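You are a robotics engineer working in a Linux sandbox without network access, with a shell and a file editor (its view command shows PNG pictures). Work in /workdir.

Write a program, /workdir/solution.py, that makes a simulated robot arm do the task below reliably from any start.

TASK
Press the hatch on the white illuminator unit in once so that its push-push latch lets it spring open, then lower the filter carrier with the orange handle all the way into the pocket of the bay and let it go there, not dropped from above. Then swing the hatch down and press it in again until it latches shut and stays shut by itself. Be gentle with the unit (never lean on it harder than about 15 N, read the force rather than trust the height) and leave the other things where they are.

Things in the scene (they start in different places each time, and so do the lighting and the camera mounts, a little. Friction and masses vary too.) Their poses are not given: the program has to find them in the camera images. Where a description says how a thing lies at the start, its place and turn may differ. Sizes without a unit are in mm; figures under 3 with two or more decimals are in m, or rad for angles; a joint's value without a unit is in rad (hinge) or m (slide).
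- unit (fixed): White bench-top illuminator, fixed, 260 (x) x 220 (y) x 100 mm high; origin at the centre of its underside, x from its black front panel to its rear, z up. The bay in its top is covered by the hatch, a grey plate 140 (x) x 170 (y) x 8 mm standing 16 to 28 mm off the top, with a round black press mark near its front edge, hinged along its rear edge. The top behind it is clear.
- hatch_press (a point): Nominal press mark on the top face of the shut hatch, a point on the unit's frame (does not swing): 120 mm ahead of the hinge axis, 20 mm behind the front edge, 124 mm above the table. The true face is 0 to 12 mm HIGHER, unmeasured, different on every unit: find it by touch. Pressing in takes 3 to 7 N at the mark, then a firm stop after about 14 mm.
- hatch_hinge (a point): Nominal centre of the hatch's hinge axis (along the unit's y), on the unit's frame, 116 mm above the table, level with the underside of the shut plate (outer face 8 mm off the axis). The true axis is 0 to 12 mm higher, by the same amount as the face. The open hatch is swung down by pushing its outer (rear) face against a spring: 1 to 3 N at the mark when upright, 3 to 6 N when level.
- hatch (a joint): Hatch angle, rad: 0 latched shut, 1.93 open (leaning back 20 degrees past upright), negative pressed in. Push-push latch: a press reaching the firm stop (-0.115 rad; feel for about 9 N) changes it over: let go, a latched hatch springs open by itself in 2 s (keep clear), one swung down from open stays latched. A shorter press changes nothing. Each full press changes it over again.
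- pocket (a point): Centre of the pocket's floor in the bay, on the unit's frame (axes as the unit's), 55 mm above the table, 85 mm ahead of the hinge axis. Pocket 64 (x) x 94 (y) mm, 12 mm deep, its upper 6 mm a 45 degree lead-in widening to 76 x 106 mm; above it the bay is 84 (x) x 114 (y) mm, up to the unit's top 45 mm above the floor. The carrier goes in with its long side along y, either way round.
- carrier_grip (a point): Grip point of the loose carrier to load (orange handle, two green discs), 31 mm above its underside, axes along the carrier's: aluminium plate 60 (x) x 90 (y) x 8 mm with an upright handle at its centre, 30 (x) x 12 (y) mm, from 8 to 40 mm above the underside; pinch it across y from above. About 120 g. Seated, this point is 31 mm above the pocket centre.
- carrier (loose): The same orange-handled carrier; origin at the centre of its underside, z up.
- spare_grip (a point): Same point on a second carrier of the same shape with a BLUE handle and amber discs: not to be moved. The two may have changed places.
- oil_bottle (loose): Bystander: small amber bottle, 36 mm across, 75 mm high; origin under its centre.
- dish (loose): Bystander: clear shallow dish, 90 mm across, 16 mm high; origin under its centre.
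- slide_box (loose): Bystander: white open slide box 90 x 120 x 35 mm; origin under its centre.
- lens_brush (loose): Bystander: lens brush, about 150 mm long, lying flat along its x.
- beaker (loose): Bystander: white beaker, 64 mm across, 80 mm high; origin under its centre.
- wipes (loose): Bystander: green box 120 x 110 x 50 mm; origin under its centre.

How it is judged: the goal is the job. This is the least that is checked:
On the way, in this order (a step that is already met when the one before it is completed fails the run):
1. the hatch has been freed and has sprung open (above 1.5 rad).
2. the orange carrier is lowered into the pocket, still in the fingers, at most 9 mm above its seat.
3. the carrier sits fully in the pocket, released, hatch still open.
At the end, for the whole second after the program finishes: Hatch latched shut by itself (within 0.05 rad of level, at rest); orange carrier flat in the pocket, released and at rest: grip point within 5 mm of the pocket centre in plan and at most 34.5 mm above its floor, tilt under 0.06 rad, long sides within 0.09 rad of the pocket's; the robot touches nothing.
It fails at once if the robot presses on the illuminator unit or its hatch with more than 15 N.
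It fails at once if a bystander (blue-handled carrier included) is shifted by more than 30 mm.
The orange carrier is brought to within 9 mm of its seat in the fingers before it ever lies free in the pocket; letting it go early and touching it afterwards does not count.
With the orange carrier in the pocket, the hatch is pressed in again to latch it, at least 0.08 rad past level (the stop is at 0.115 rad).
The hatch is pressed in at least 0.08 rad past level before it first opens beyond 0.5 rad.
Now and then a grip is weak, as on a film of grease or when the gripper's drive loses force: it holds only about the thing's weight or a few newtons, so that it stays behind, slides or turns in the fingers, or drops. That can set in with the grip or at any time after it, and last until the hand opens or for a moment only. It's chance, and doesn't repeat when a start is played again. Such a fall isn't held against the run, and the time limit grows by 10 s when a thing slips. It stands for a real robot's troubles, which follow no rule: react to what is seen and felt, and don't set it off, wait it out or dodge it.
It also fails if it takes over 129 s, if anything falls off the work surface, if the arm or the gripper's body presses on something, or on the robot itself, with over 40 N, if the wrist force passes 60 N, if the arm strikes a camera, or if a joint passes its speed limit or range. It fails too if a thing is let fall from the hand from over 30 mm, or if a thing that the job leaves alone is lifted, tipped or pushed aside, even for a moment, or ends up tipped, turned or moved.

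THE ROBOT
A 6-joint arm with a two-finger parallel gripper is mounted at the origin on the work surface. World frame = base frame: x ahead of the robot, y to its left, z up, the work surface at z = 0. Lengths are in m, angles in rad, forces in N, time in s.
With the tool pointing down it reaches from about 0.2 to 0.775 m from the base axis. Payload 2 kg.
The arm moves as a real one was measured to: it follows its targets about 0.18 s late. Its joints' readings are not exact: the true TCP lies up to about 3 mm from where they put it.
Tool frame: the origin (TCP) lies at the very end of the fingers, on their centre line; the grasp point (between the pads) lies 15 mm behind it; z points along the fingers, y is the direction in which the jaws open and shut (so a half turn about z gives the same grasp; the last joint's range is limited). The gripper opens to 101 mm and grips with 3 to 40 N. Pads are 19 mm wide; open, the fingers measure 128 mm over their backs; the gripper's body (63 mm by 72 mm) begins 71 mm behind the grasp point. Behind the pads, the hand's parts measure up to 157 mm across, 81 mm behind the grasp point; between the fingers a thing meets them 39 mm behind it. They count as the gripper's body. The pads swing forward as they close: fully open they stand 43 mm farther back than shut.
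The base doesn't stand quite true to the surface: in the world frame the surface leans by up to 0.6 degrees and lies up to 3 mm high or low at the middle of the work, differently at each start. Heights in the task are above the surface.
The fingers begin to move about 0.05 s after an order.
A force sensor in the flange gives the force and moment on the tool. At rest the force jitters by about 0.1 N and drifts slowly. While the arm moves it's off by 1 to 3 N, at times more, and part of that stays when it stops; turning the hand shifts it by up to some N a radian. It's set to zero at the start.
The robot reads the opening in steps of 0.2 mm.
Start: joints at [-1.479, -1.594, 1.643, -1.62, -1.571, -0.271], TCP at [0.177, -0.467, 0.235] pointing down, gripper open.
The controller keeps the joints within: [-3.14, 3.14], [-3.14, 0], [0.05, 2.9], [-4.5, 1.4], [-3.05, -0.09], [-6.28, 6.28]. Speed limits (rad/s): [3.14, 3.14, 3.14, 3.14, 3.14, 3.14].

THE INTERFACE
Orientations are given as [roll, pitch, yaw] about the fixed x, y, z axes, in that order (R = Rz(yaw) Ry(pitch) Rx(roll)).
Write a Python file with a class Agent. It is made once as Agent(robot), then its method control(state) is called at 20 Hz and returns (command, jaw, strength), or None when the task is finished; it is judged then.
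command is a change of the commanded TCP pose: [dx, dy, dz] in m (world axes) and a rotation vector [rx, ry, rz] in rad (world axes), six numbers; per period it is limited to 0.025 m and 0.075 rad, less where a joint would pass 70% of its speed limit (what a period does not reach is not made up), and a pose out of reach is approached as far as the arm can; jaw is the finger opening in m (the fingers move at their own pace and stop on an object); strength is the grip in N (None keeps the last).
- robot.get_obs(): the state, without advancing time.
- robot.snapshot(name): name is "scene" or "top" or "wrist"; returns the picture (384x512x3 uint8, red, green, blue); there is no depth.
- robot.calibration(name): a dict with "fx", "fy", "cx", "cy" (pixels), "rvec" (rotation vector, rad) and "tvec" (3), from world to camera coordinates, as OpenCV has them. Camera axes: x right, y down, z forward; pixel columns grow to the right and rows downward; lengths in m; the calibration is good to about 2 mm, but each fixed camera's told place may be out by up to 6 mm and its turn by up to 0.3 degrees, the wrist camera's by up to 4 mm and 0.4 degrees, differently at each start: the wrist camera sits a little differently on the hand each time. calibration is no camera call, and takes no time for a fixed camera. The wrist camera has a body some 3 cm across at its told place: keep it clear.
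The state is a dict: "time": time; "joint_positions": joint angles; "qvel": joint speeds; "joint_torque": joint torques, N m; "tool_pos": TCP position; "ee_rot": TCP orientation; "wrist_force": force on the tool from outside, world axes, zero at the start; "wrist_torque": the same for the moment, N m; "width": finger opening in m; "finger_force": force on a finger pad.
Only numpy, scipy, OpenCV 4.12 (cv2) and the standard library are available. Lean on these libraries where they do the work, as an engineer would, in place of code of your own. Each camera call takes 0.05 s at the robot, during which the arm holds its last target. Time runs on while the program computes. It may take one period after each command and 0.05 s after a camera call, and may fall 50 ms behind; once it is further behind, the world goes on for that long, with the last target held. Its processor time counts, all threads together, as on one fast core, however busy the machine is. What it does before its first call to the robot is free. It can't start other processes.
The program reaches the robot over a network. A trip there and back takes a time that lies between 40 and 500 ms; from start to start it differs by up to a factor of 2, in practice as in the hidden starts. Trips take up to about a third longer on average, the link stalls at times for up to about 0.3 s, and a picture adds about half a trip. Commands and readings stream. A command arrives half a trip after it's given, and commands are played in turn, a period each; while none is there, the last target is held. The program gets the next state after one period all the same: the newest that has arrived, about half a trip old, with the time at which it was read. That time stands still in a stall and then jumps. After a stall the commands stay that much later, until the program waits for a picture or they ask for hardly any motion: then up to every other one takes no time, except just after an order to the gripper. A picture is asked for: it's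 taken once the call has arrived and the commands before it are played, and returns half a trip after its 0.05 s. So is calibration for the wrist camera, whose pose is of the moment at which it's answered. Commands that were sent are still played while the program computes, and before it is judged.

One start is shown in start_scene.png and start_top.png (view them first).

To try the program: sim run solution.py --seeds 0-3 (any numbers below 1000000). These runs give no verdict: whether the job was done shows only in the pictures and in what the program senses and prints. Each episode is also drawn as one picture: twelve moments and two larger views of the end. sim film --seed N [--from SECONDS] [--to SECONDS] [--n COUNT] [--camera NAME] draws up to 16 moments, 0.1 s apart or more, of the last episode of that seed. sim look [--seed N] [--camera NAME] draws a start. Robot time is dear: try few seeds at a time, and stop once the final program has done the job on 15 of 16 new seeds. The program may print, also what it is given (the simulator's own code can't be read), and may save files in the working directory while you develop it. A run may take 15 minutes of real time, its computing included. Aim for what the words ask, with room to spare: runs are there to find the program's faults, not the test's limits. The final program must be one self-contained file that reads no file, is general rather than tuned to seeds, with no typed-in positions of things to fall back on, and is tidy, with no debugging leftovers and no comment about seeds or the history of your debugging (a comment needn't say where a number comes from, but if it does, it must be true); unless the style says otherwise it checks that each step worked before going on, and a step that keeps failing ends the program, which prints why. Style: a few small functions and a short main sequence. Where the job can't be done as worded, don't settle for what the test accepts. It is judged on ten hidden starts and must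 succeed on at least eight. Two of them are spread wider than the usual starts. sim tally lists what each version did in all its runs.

View /workdir/start_scene.png

View /workdir/start_top.png

```bash
cd /workdir; ls -la; sim --help; sim run --help; sim look --help; sim film --help; python3 -V; nproc
```

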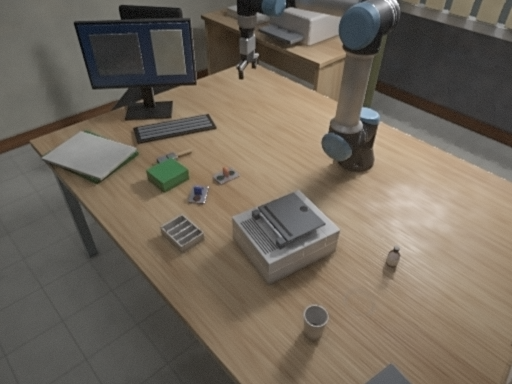

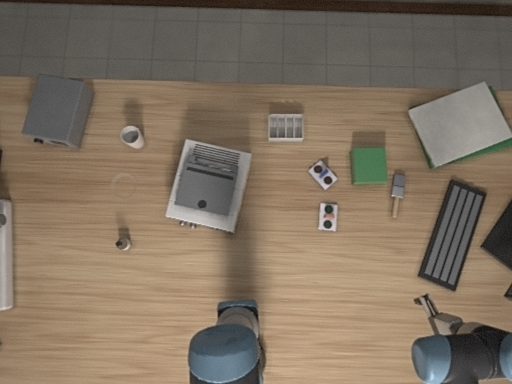

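```text
total 528
drwxr-xr-x  3 agent agent   4096 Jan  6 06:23 .
drwxr-xr-x 23 root  root    4096 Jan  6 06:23 ..
drwxr-xr-x  2 agent agent   4096 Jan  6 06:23 pics
-rw-r--r--  1 agent agent 263919 Jan  1  1970 start_scene.png
-rw-r--r--  1 agent agent 259783 Jan  1  1970 start_top.png
usage: sim [-h] {run,look,film,tally} ...

positional arguments:
  {run,look,film,tally}

options:
  -h, --help            show this help message and exit
usage: sim run [-h] [--seeds SEEDS] [--film] program

positional arguments:
  program

options:
  -h, --help     show this help message and exit
  --seeds SEEDS
  --film
usage: sim look [-h] [--seed SEED] [--camera CAMERA]

options:
  -h, --help       show this help message and exit
  --seed SEED
  --camera CAMERA
usage: sim film [-h] [--seed SEED] [--from START] [--to STOP] [--n N]
                [--camera CAMERA]

options:
  -h, --help       show this help message and exit
  --seed SEED
  --from START
  --to STOP
  --n N
  --camera CAMERA
Python 3.13.15
4
```

```bash
cd /workdir; for s in 0 1 2 3 4 5 6 7; do sim look --seed $s --camera top; done; sim look --seed 0 --camera wrist; sim look --seed 0 --camera scene; ls pics; sim tally; python3 -c "import matplotlib" ; pip list 2>/dev/null
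```

```text
picture: /workdir/pics/look_1.png
picture: /workdir/pics/look_2.png
picture: /workdir/pics/look_3.png
picture: /workdir/pics/look_4.png
picture: /workdir/pics/look_5.png
picture: /workdir/pics/look_6.png
picture: /workdir/pics/look_7.png
picture: /workdir/pics/look_8.png
picture: /workdir/pics/look_9.png
picture: /workdir/pics/look_10.png
look_1.png
look_10.png
look_2.png
look_3.png
look_4.png
look_5.png
look_6.png
look_7.png
look_8.png
look_9.png
no runs yet
Traceback (most recent call last):
  File "<string>", line 1, in <module>
    import matplotlib
ModuleNotFoundError: No module named 'matplotlib'
```

```bash
cd /workdir; python3 -c "
import cv2,numpy as np
ims=[cv2.imread(f'pics/look_{i}.png') for i in range(1,11)]
print([i.shape for i in ims])
cv2.imwrite('m.png',np.vstack([np.hstack(ims[i:i+3]) for i in (0,3,6)]))
"
```

View /workdir/m.png

```text
[(384, 512, 3), (384, 512, 3), (384, 512, 3), (384, 512, 3), (384, 512, 3), (384, 512, 3), (384, 512, 3), (384, 512, 3), (384, 512, 3), (384, 512, 3)]
```

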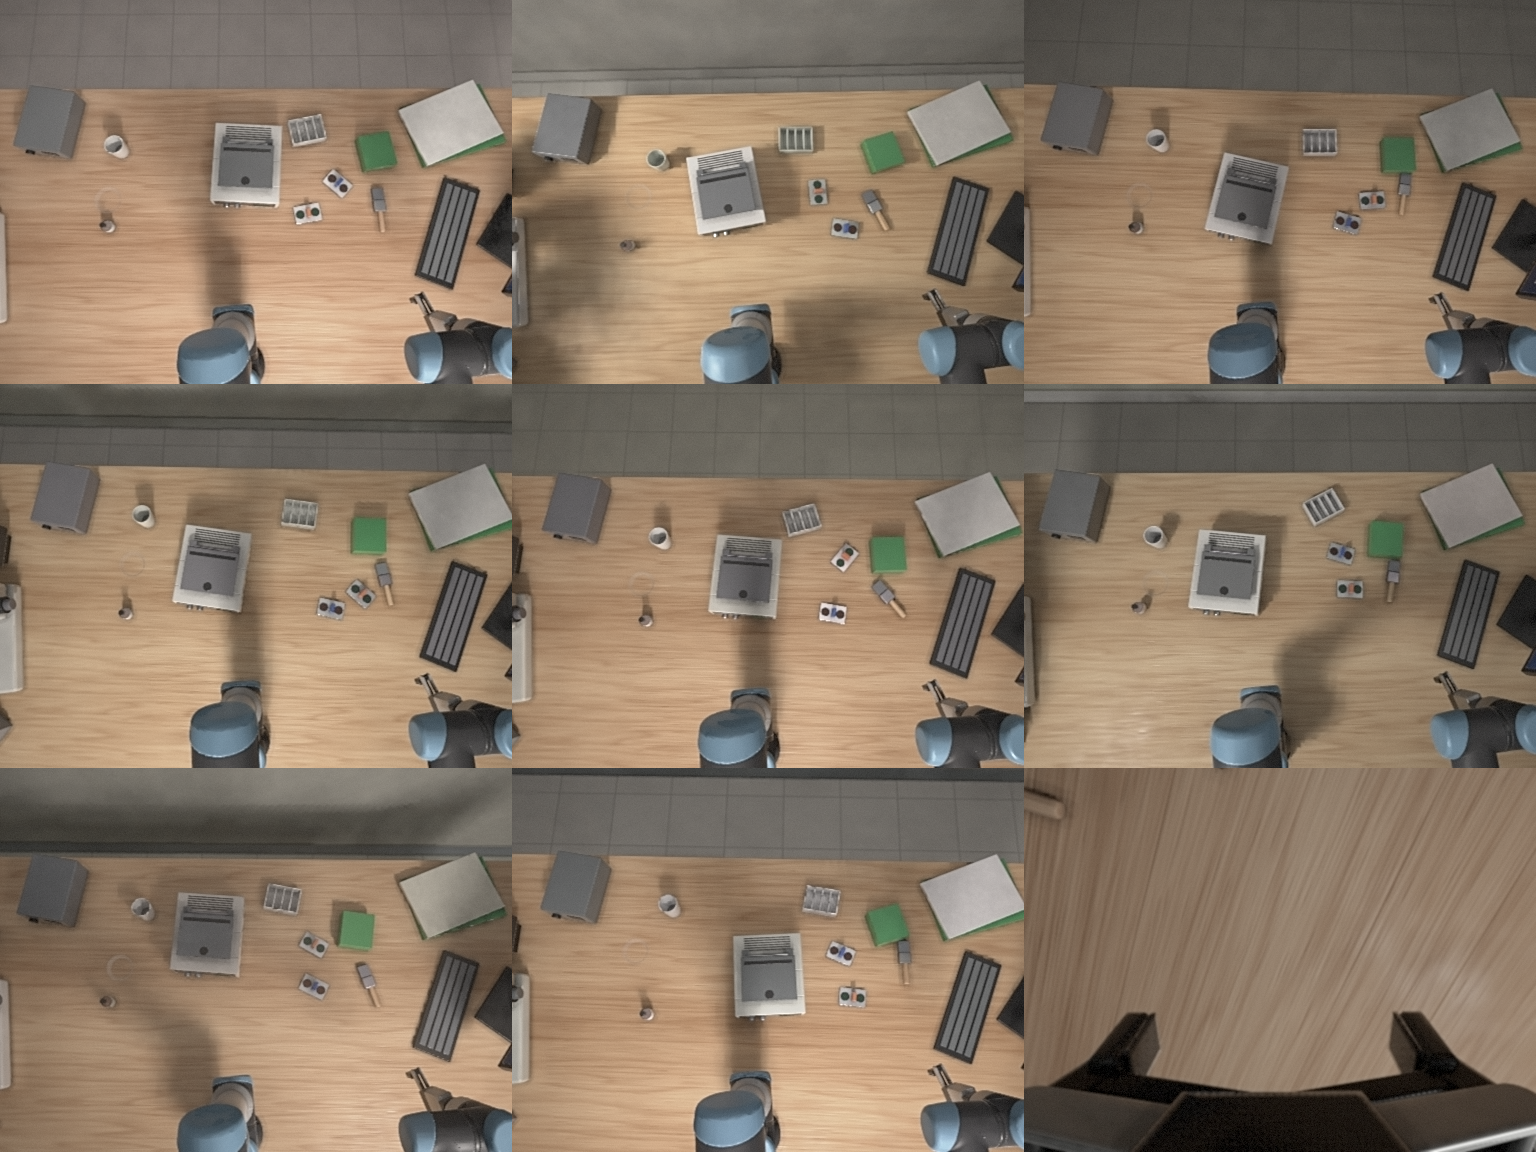

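```bash
cd /workdir; mkdir -p d; cat > probe0.py <<'E'
import numpy as np, cv2, pickle, time, os
class Agent:
    def __init__(s, robot):
        s.r=robot
    def control(s, st):
        r=s.r
        d={'st':st}
        for n in ('top','scene','wrist'):
            d[n]=(r.snapshot(n), r.calibration(n)); print(n, d[n][1], r.get_obs()['time'])
        print(st)
        k=len([f for f in os.listdir('/workdir/d') if f.startswith('s0_')])
        pickle.dump(d,open(f'/workdir/d/s0_{k}.pkl','wb'))
        return None
E
sim run probe0.py --seeds 0-1; ls d
```

```text
seed 0: ran (3.3 s)
  peaks (forces smoothed over 0.04 s; joint_speed as a share of its limit): {'wrist_N': 0.02, 'joint_speed': 0.0}
  printed:
    top {'fx': 357.3146787031653, 'fy': 357.3146787031653, 'cx': 253.97679777256278, 'cy': 192.7173115233814, 'rvec': array([ 2.11655679, -2.13279897,  0.19050183]), 'tvec': array([-0.03880143,  0.55415936,  1.14401382])} 0.4
    scene {'fx': 399.71170957789286, 'fy': 399.71170957789286, 'cx': 255.2432169001247, 'cy': 194.1808200071717, 'rvec': array([ 0.95219987,  2.44779528, -1.06981398]), 'tvec': array([ 0.40366163, -0.15687842,  1.65975295])} 0.925
    wrist {'fx': 344.07865183826584, 'fy': 344.07865183826584, 'cx': 256.76037307433523, 'cy': 190.31027141596402, 'rvec': array([-0.54516557,  2.97194429,  0.56672529]), 'tvec': array([-0.00352758,  0.39202584,  0.59416143])} 1.8333
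    {'time': 0.0, 'joint_positions': array([-1.479312, -1.5939  ,  1.643412, -1.6203  , -1.5708  , -0.27132 ]), 'qvel': array([ 1.64243727e-03, -8.24446789e-04, -2.70576431e-03, -1.40774216e-03,
           -2.34198224e-03, -8.00615812e-05]), 'joint_torque': array([-8.04187361e-02, -2.13395471e+01, -2.25256872e+01, -2.42695986e+00,
           -1.40649692e-02,  6.48387624e-03]), 'tool_pos': array([ 0.17744485, -0.4674426 ,  0.23498797]), 'ee_rot': array([ 3.14159135e+00,  9.00661524e-06, -1.20799200e+00]), 'wrist_force': array([0., 0., 0.]), 'wrist_torque': array([-3.16337642e-05, -4.45097168e-04,  2.69243906e-04]), 'finger_force': 0.0, 'width': 0.10089000000000001}
seed 1: ran (2.64 s)
  peaks (forces smoothed over 0.04 s; joint_speed as a share of its limit): {'wrist_N': 0.02, 'joint_speed': 0.0}
  printed:
    top {'fx': 357.3146787031653, 'fy': 357.3146787031653, 'cx': 253.97679777256278, 'cy': 192.7173115233814, 'rvec': array([ 2.10347257, -2.14642997,  0.19200081]), 'tvec': array([-0.01651751,  0.55092071,  1.16481792])} 0.25
    scene {'fx': 399.71170957789286, 'fy': 399.71170957789286, 'cx': 255.2432169001247, 'cy': 194.1808200071717, 'rvec': array([ 0.97191773,  2.41933569, -1.08102288]), 'tvec': array([ 0.39365923, -0.17159699,  1.63178346])} 0.6333
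    wrist {'fx': 344.07865183826584, 'fy': 344.07865183826584, 'cx': 256.76037307433523, 'cy': 190.31027141596402, 'rvec': array([-0.5451651 ,  2.97194349,  0.56672556]), 'tvec': array([-0.00352725,  0.39202488,  0.59416436])} 1.2333
    {'time': 0.0, 'joint_positions': array([-1.4793  , -1.5939  ,  1.6434  , -1.6203  , -1.5708  , -0.271296]), 'qvel': array([-0.00048585,  0.00056717, -0.00237431, -0.00022609,  0.0031637 ,
            0.0024755 ]), 'joint_torque': array([ 1.97304571e-01, -2.15828823e+01, -2.25024569e+01, -2.41510033e+00,
            1.87288092e-02,  1.51331811e-02]), 'tool_pos': array([ 0.17745085, -0.46744469,  0.23499387]), 'ee_rot': array([ 3.14158813e+00, -2.55450898e-06, -1.20800400e+00]), 'wrist_force': array([0., 0., 0.]), 'wrist_torque': array([0.00515893, 0.00343909, 0.00194394]), 'finger_force': 0.0, 'width': 0.10089000000000001}
2 run
s0_0.pkl
s0_1.pkl
```

```bash
cd /workdir; cat > a.py <<'E'
import pickle,numpy as np,cv2
from scipy.spatial.transform import Rotation as Ro
np.set_printoptions(precision=4,suppress=True)
for k in (0,1):
    d=pickle.load(open(f'd/s0_{k}.pkl','rb'))
    for n in ('top','scene','wrist'):
        c=d[n][1];R=cv2.Rodrigues(c['rvec'])[0];C=-R.T@c['tvec'];print(n,C,R[2])
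    Rt=Ro.from_euler('xyz',d['st']['ee_rot']).as_matrix()
    print(Rt.T@(C-d['st']['tool_pos']));print(Rt.T@R.T)
im=d['top'][0][:,:,::-1]
cv2.imwrite('m.png',cv2.resize(im[110:270,150:410],None,fx=5,fy=5,interpolation=cv2.INTER_CUBIC))
im=pickle.load(open(f'd/s0_0.pkl','rb'))['scene'][0][:,:,::-1]
cv2.imwrite('m2.png',cv2.resize(im[130:310,130:390],None,fx=5,fy=5,interpolation=cv2.INTER_CUBIC))
E
python3 a.py
```

View /workdir/m.png

View /workdir/m2.png

```text
top [ 0.3303 -0.0279  1.2453] [ 0.1812  0.0002 -0.9834]
scene [1.2193 0.6771 0.9497] [-0.526  -0.532  -0.6635]
wrist [ 0.2036 -0.5465  0.4082] [-0.1304  0.3441 -0.9298]
[ 0.0832  0.0036 -0.1732]
[[ 0.     -0.9298 -0.368 ]
 [ 1.      0.0001 -0.0002]
 [ 0.0002 -0.368   0.9298]]
top [ 0.3377 -0.0459  1.2252] [ 0.181   0.0024 -0.9835]
scene [1.2088 0.6925 1.0009] [-0.5071 -0.5351 -0.6757]
wrist [ 0.2036 -0.5465  0.4082] [-0.1304  0.3441 -0.9298]
[ 0.0832  0.0036 -0.1732]
[[-0.     -0.9298 -0.368 ]
 [ 1.      0.0001 -0.0002]
 [ 0.0002 -0.368   0.9298]]
```

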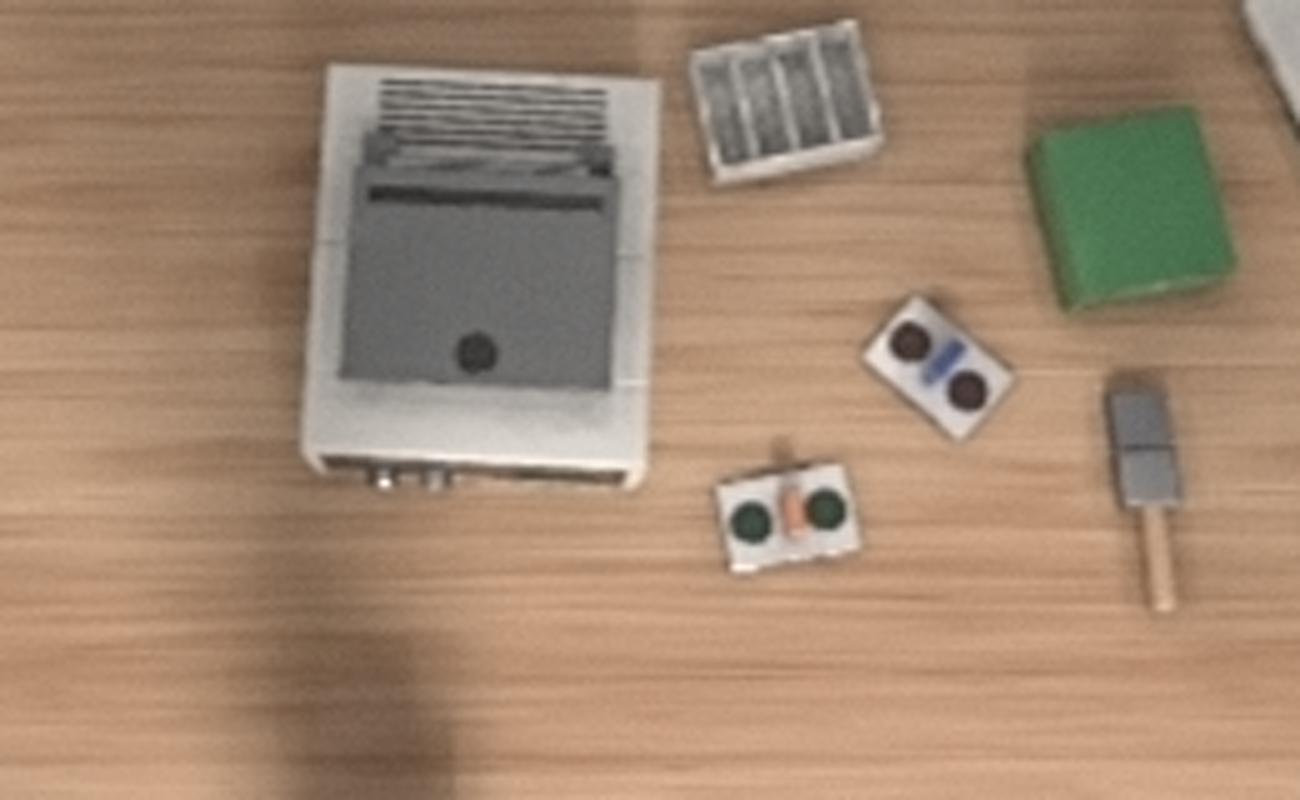

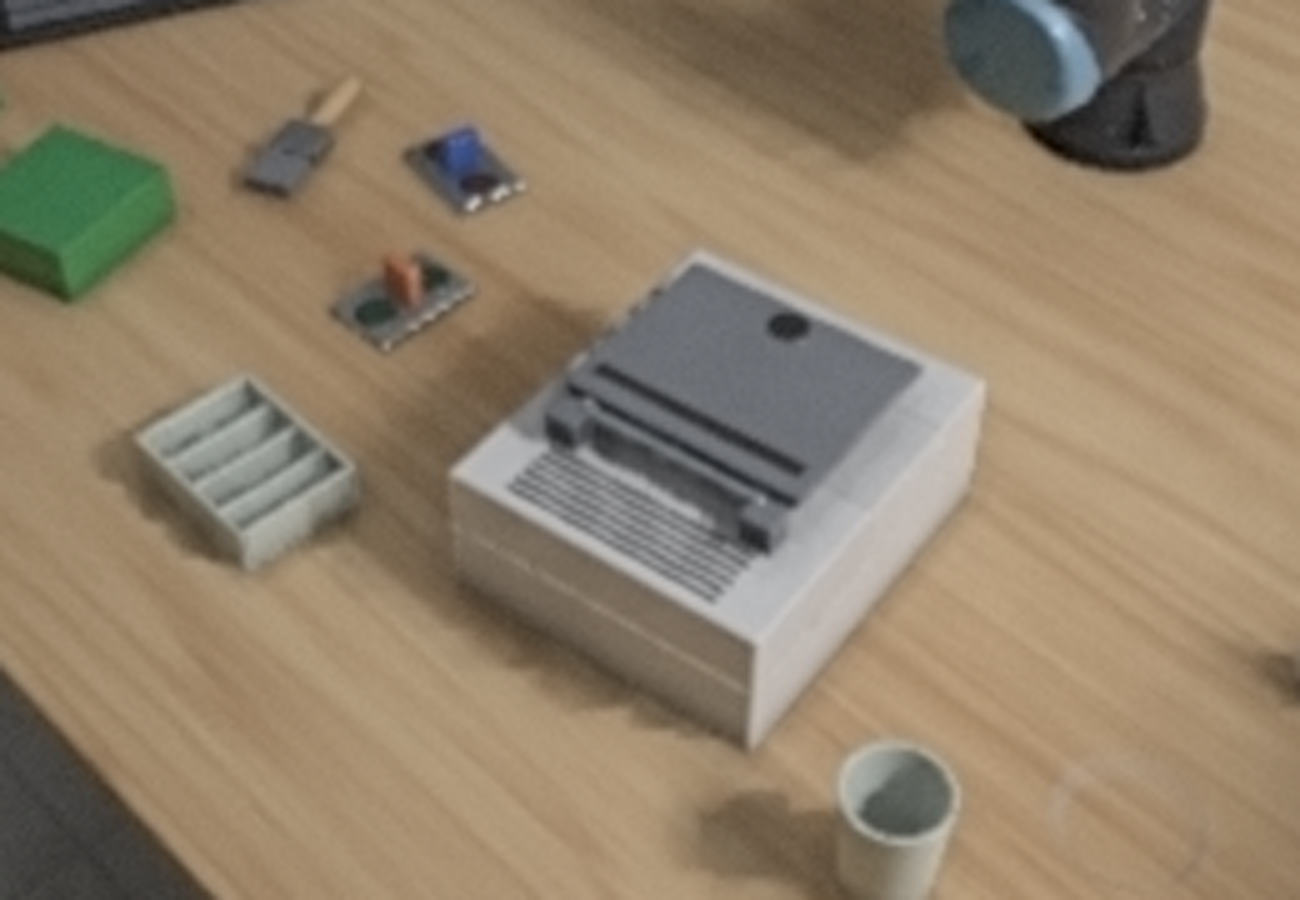

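```bash
cd /workdir; cat > probe0.py <<'E'
import numpy as np, cv2, pickle, time, os
class Agent:
    def __init__(s, robot):
        s.r=robot
    def control(s, st):
        r=s.r
        d={'st':st}
        for n in ('top',):
            d[n]=(r.snapshot(n), r.calibration(n))
        k=int(d['top'][0].sum())
        print(k, r.get_obs()['time'])
        pickle.dump(d,open(f'/workdir/d/s0_{k}.pkl','wb'))
        return None
E
sim run probe0.py --seeds 2-17 | grep -v -e peaks -e printed | paste - -
cat > a.py <<'E'
import pickle,numpy as np,cv2,glob
def rect(im,c,z,x0,y0,nx,ny,s):
    R=cv2.Rodrigues(c['rvec'])[0];K=np.array([[c['fx'],0,c['cx']],[0,c['fy'],c['cy']],[0,0,1]])
    H=K@np.c_[R@[0,-s,0],R@[-s,0,0],R@[x0,y0,z]+c['tvec']]
    return cv2.warpPerspective(im,H,(ny,nx),flags=cv2.INTER_CUBIC|cv2.WARP_INVERSE_MAP)
o=[]
for f in sorted(glob.glob('d/s0_*'))[:18]:
    d=pickle.load(open(f,'rb'));o.append(rect(*d['top'],0.1,0.8,0.25,250,400,0.002)[:,:,::-1])
o+=[o[0]*0]*2
cv2.imwrite('m.png',np.vstack([np.hstack(o[i:i+4]) for i in range(0,20,4)]))
E
python3 a.py
```

View /workdir/m.png

```text
seed 2: ran (1.88 s)	    63784319 0.3917
seed 3: ran (1.86 s)	    72772469 0.3917
seed 4: ran (1.74 s)	    72499737 0.2917
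seed 5: ran (1.73 s)	    64940634 0.3083
seed 6: ran (1.67 s)	    67913324 0.2667
seed 7: ran (1.8 s)	    75940590 0.35
seed 8: ran (1.72 s)	    64993202 0.3
seed 9: ran (1.82 s)	    74125727 0.375
seed 10: ran (1.76 s)	    64724239 0.325
seed 11: ran (1.76 s)	    74269123 0.3083
seed 12: ran (1.85 s)	    72974854 0.35
seed 13: ran (1.9 s)	    68078433 0.4167
seed 14: ran (1.74 s)	    65310541 0.3
seed 15: ran (1.84 s)	    76776444 0.375
seed 16: ran (1.67 s)	    74974621 0.275
seed 17: ran (1.66 s)	    74541951 0.2583
16 run
```

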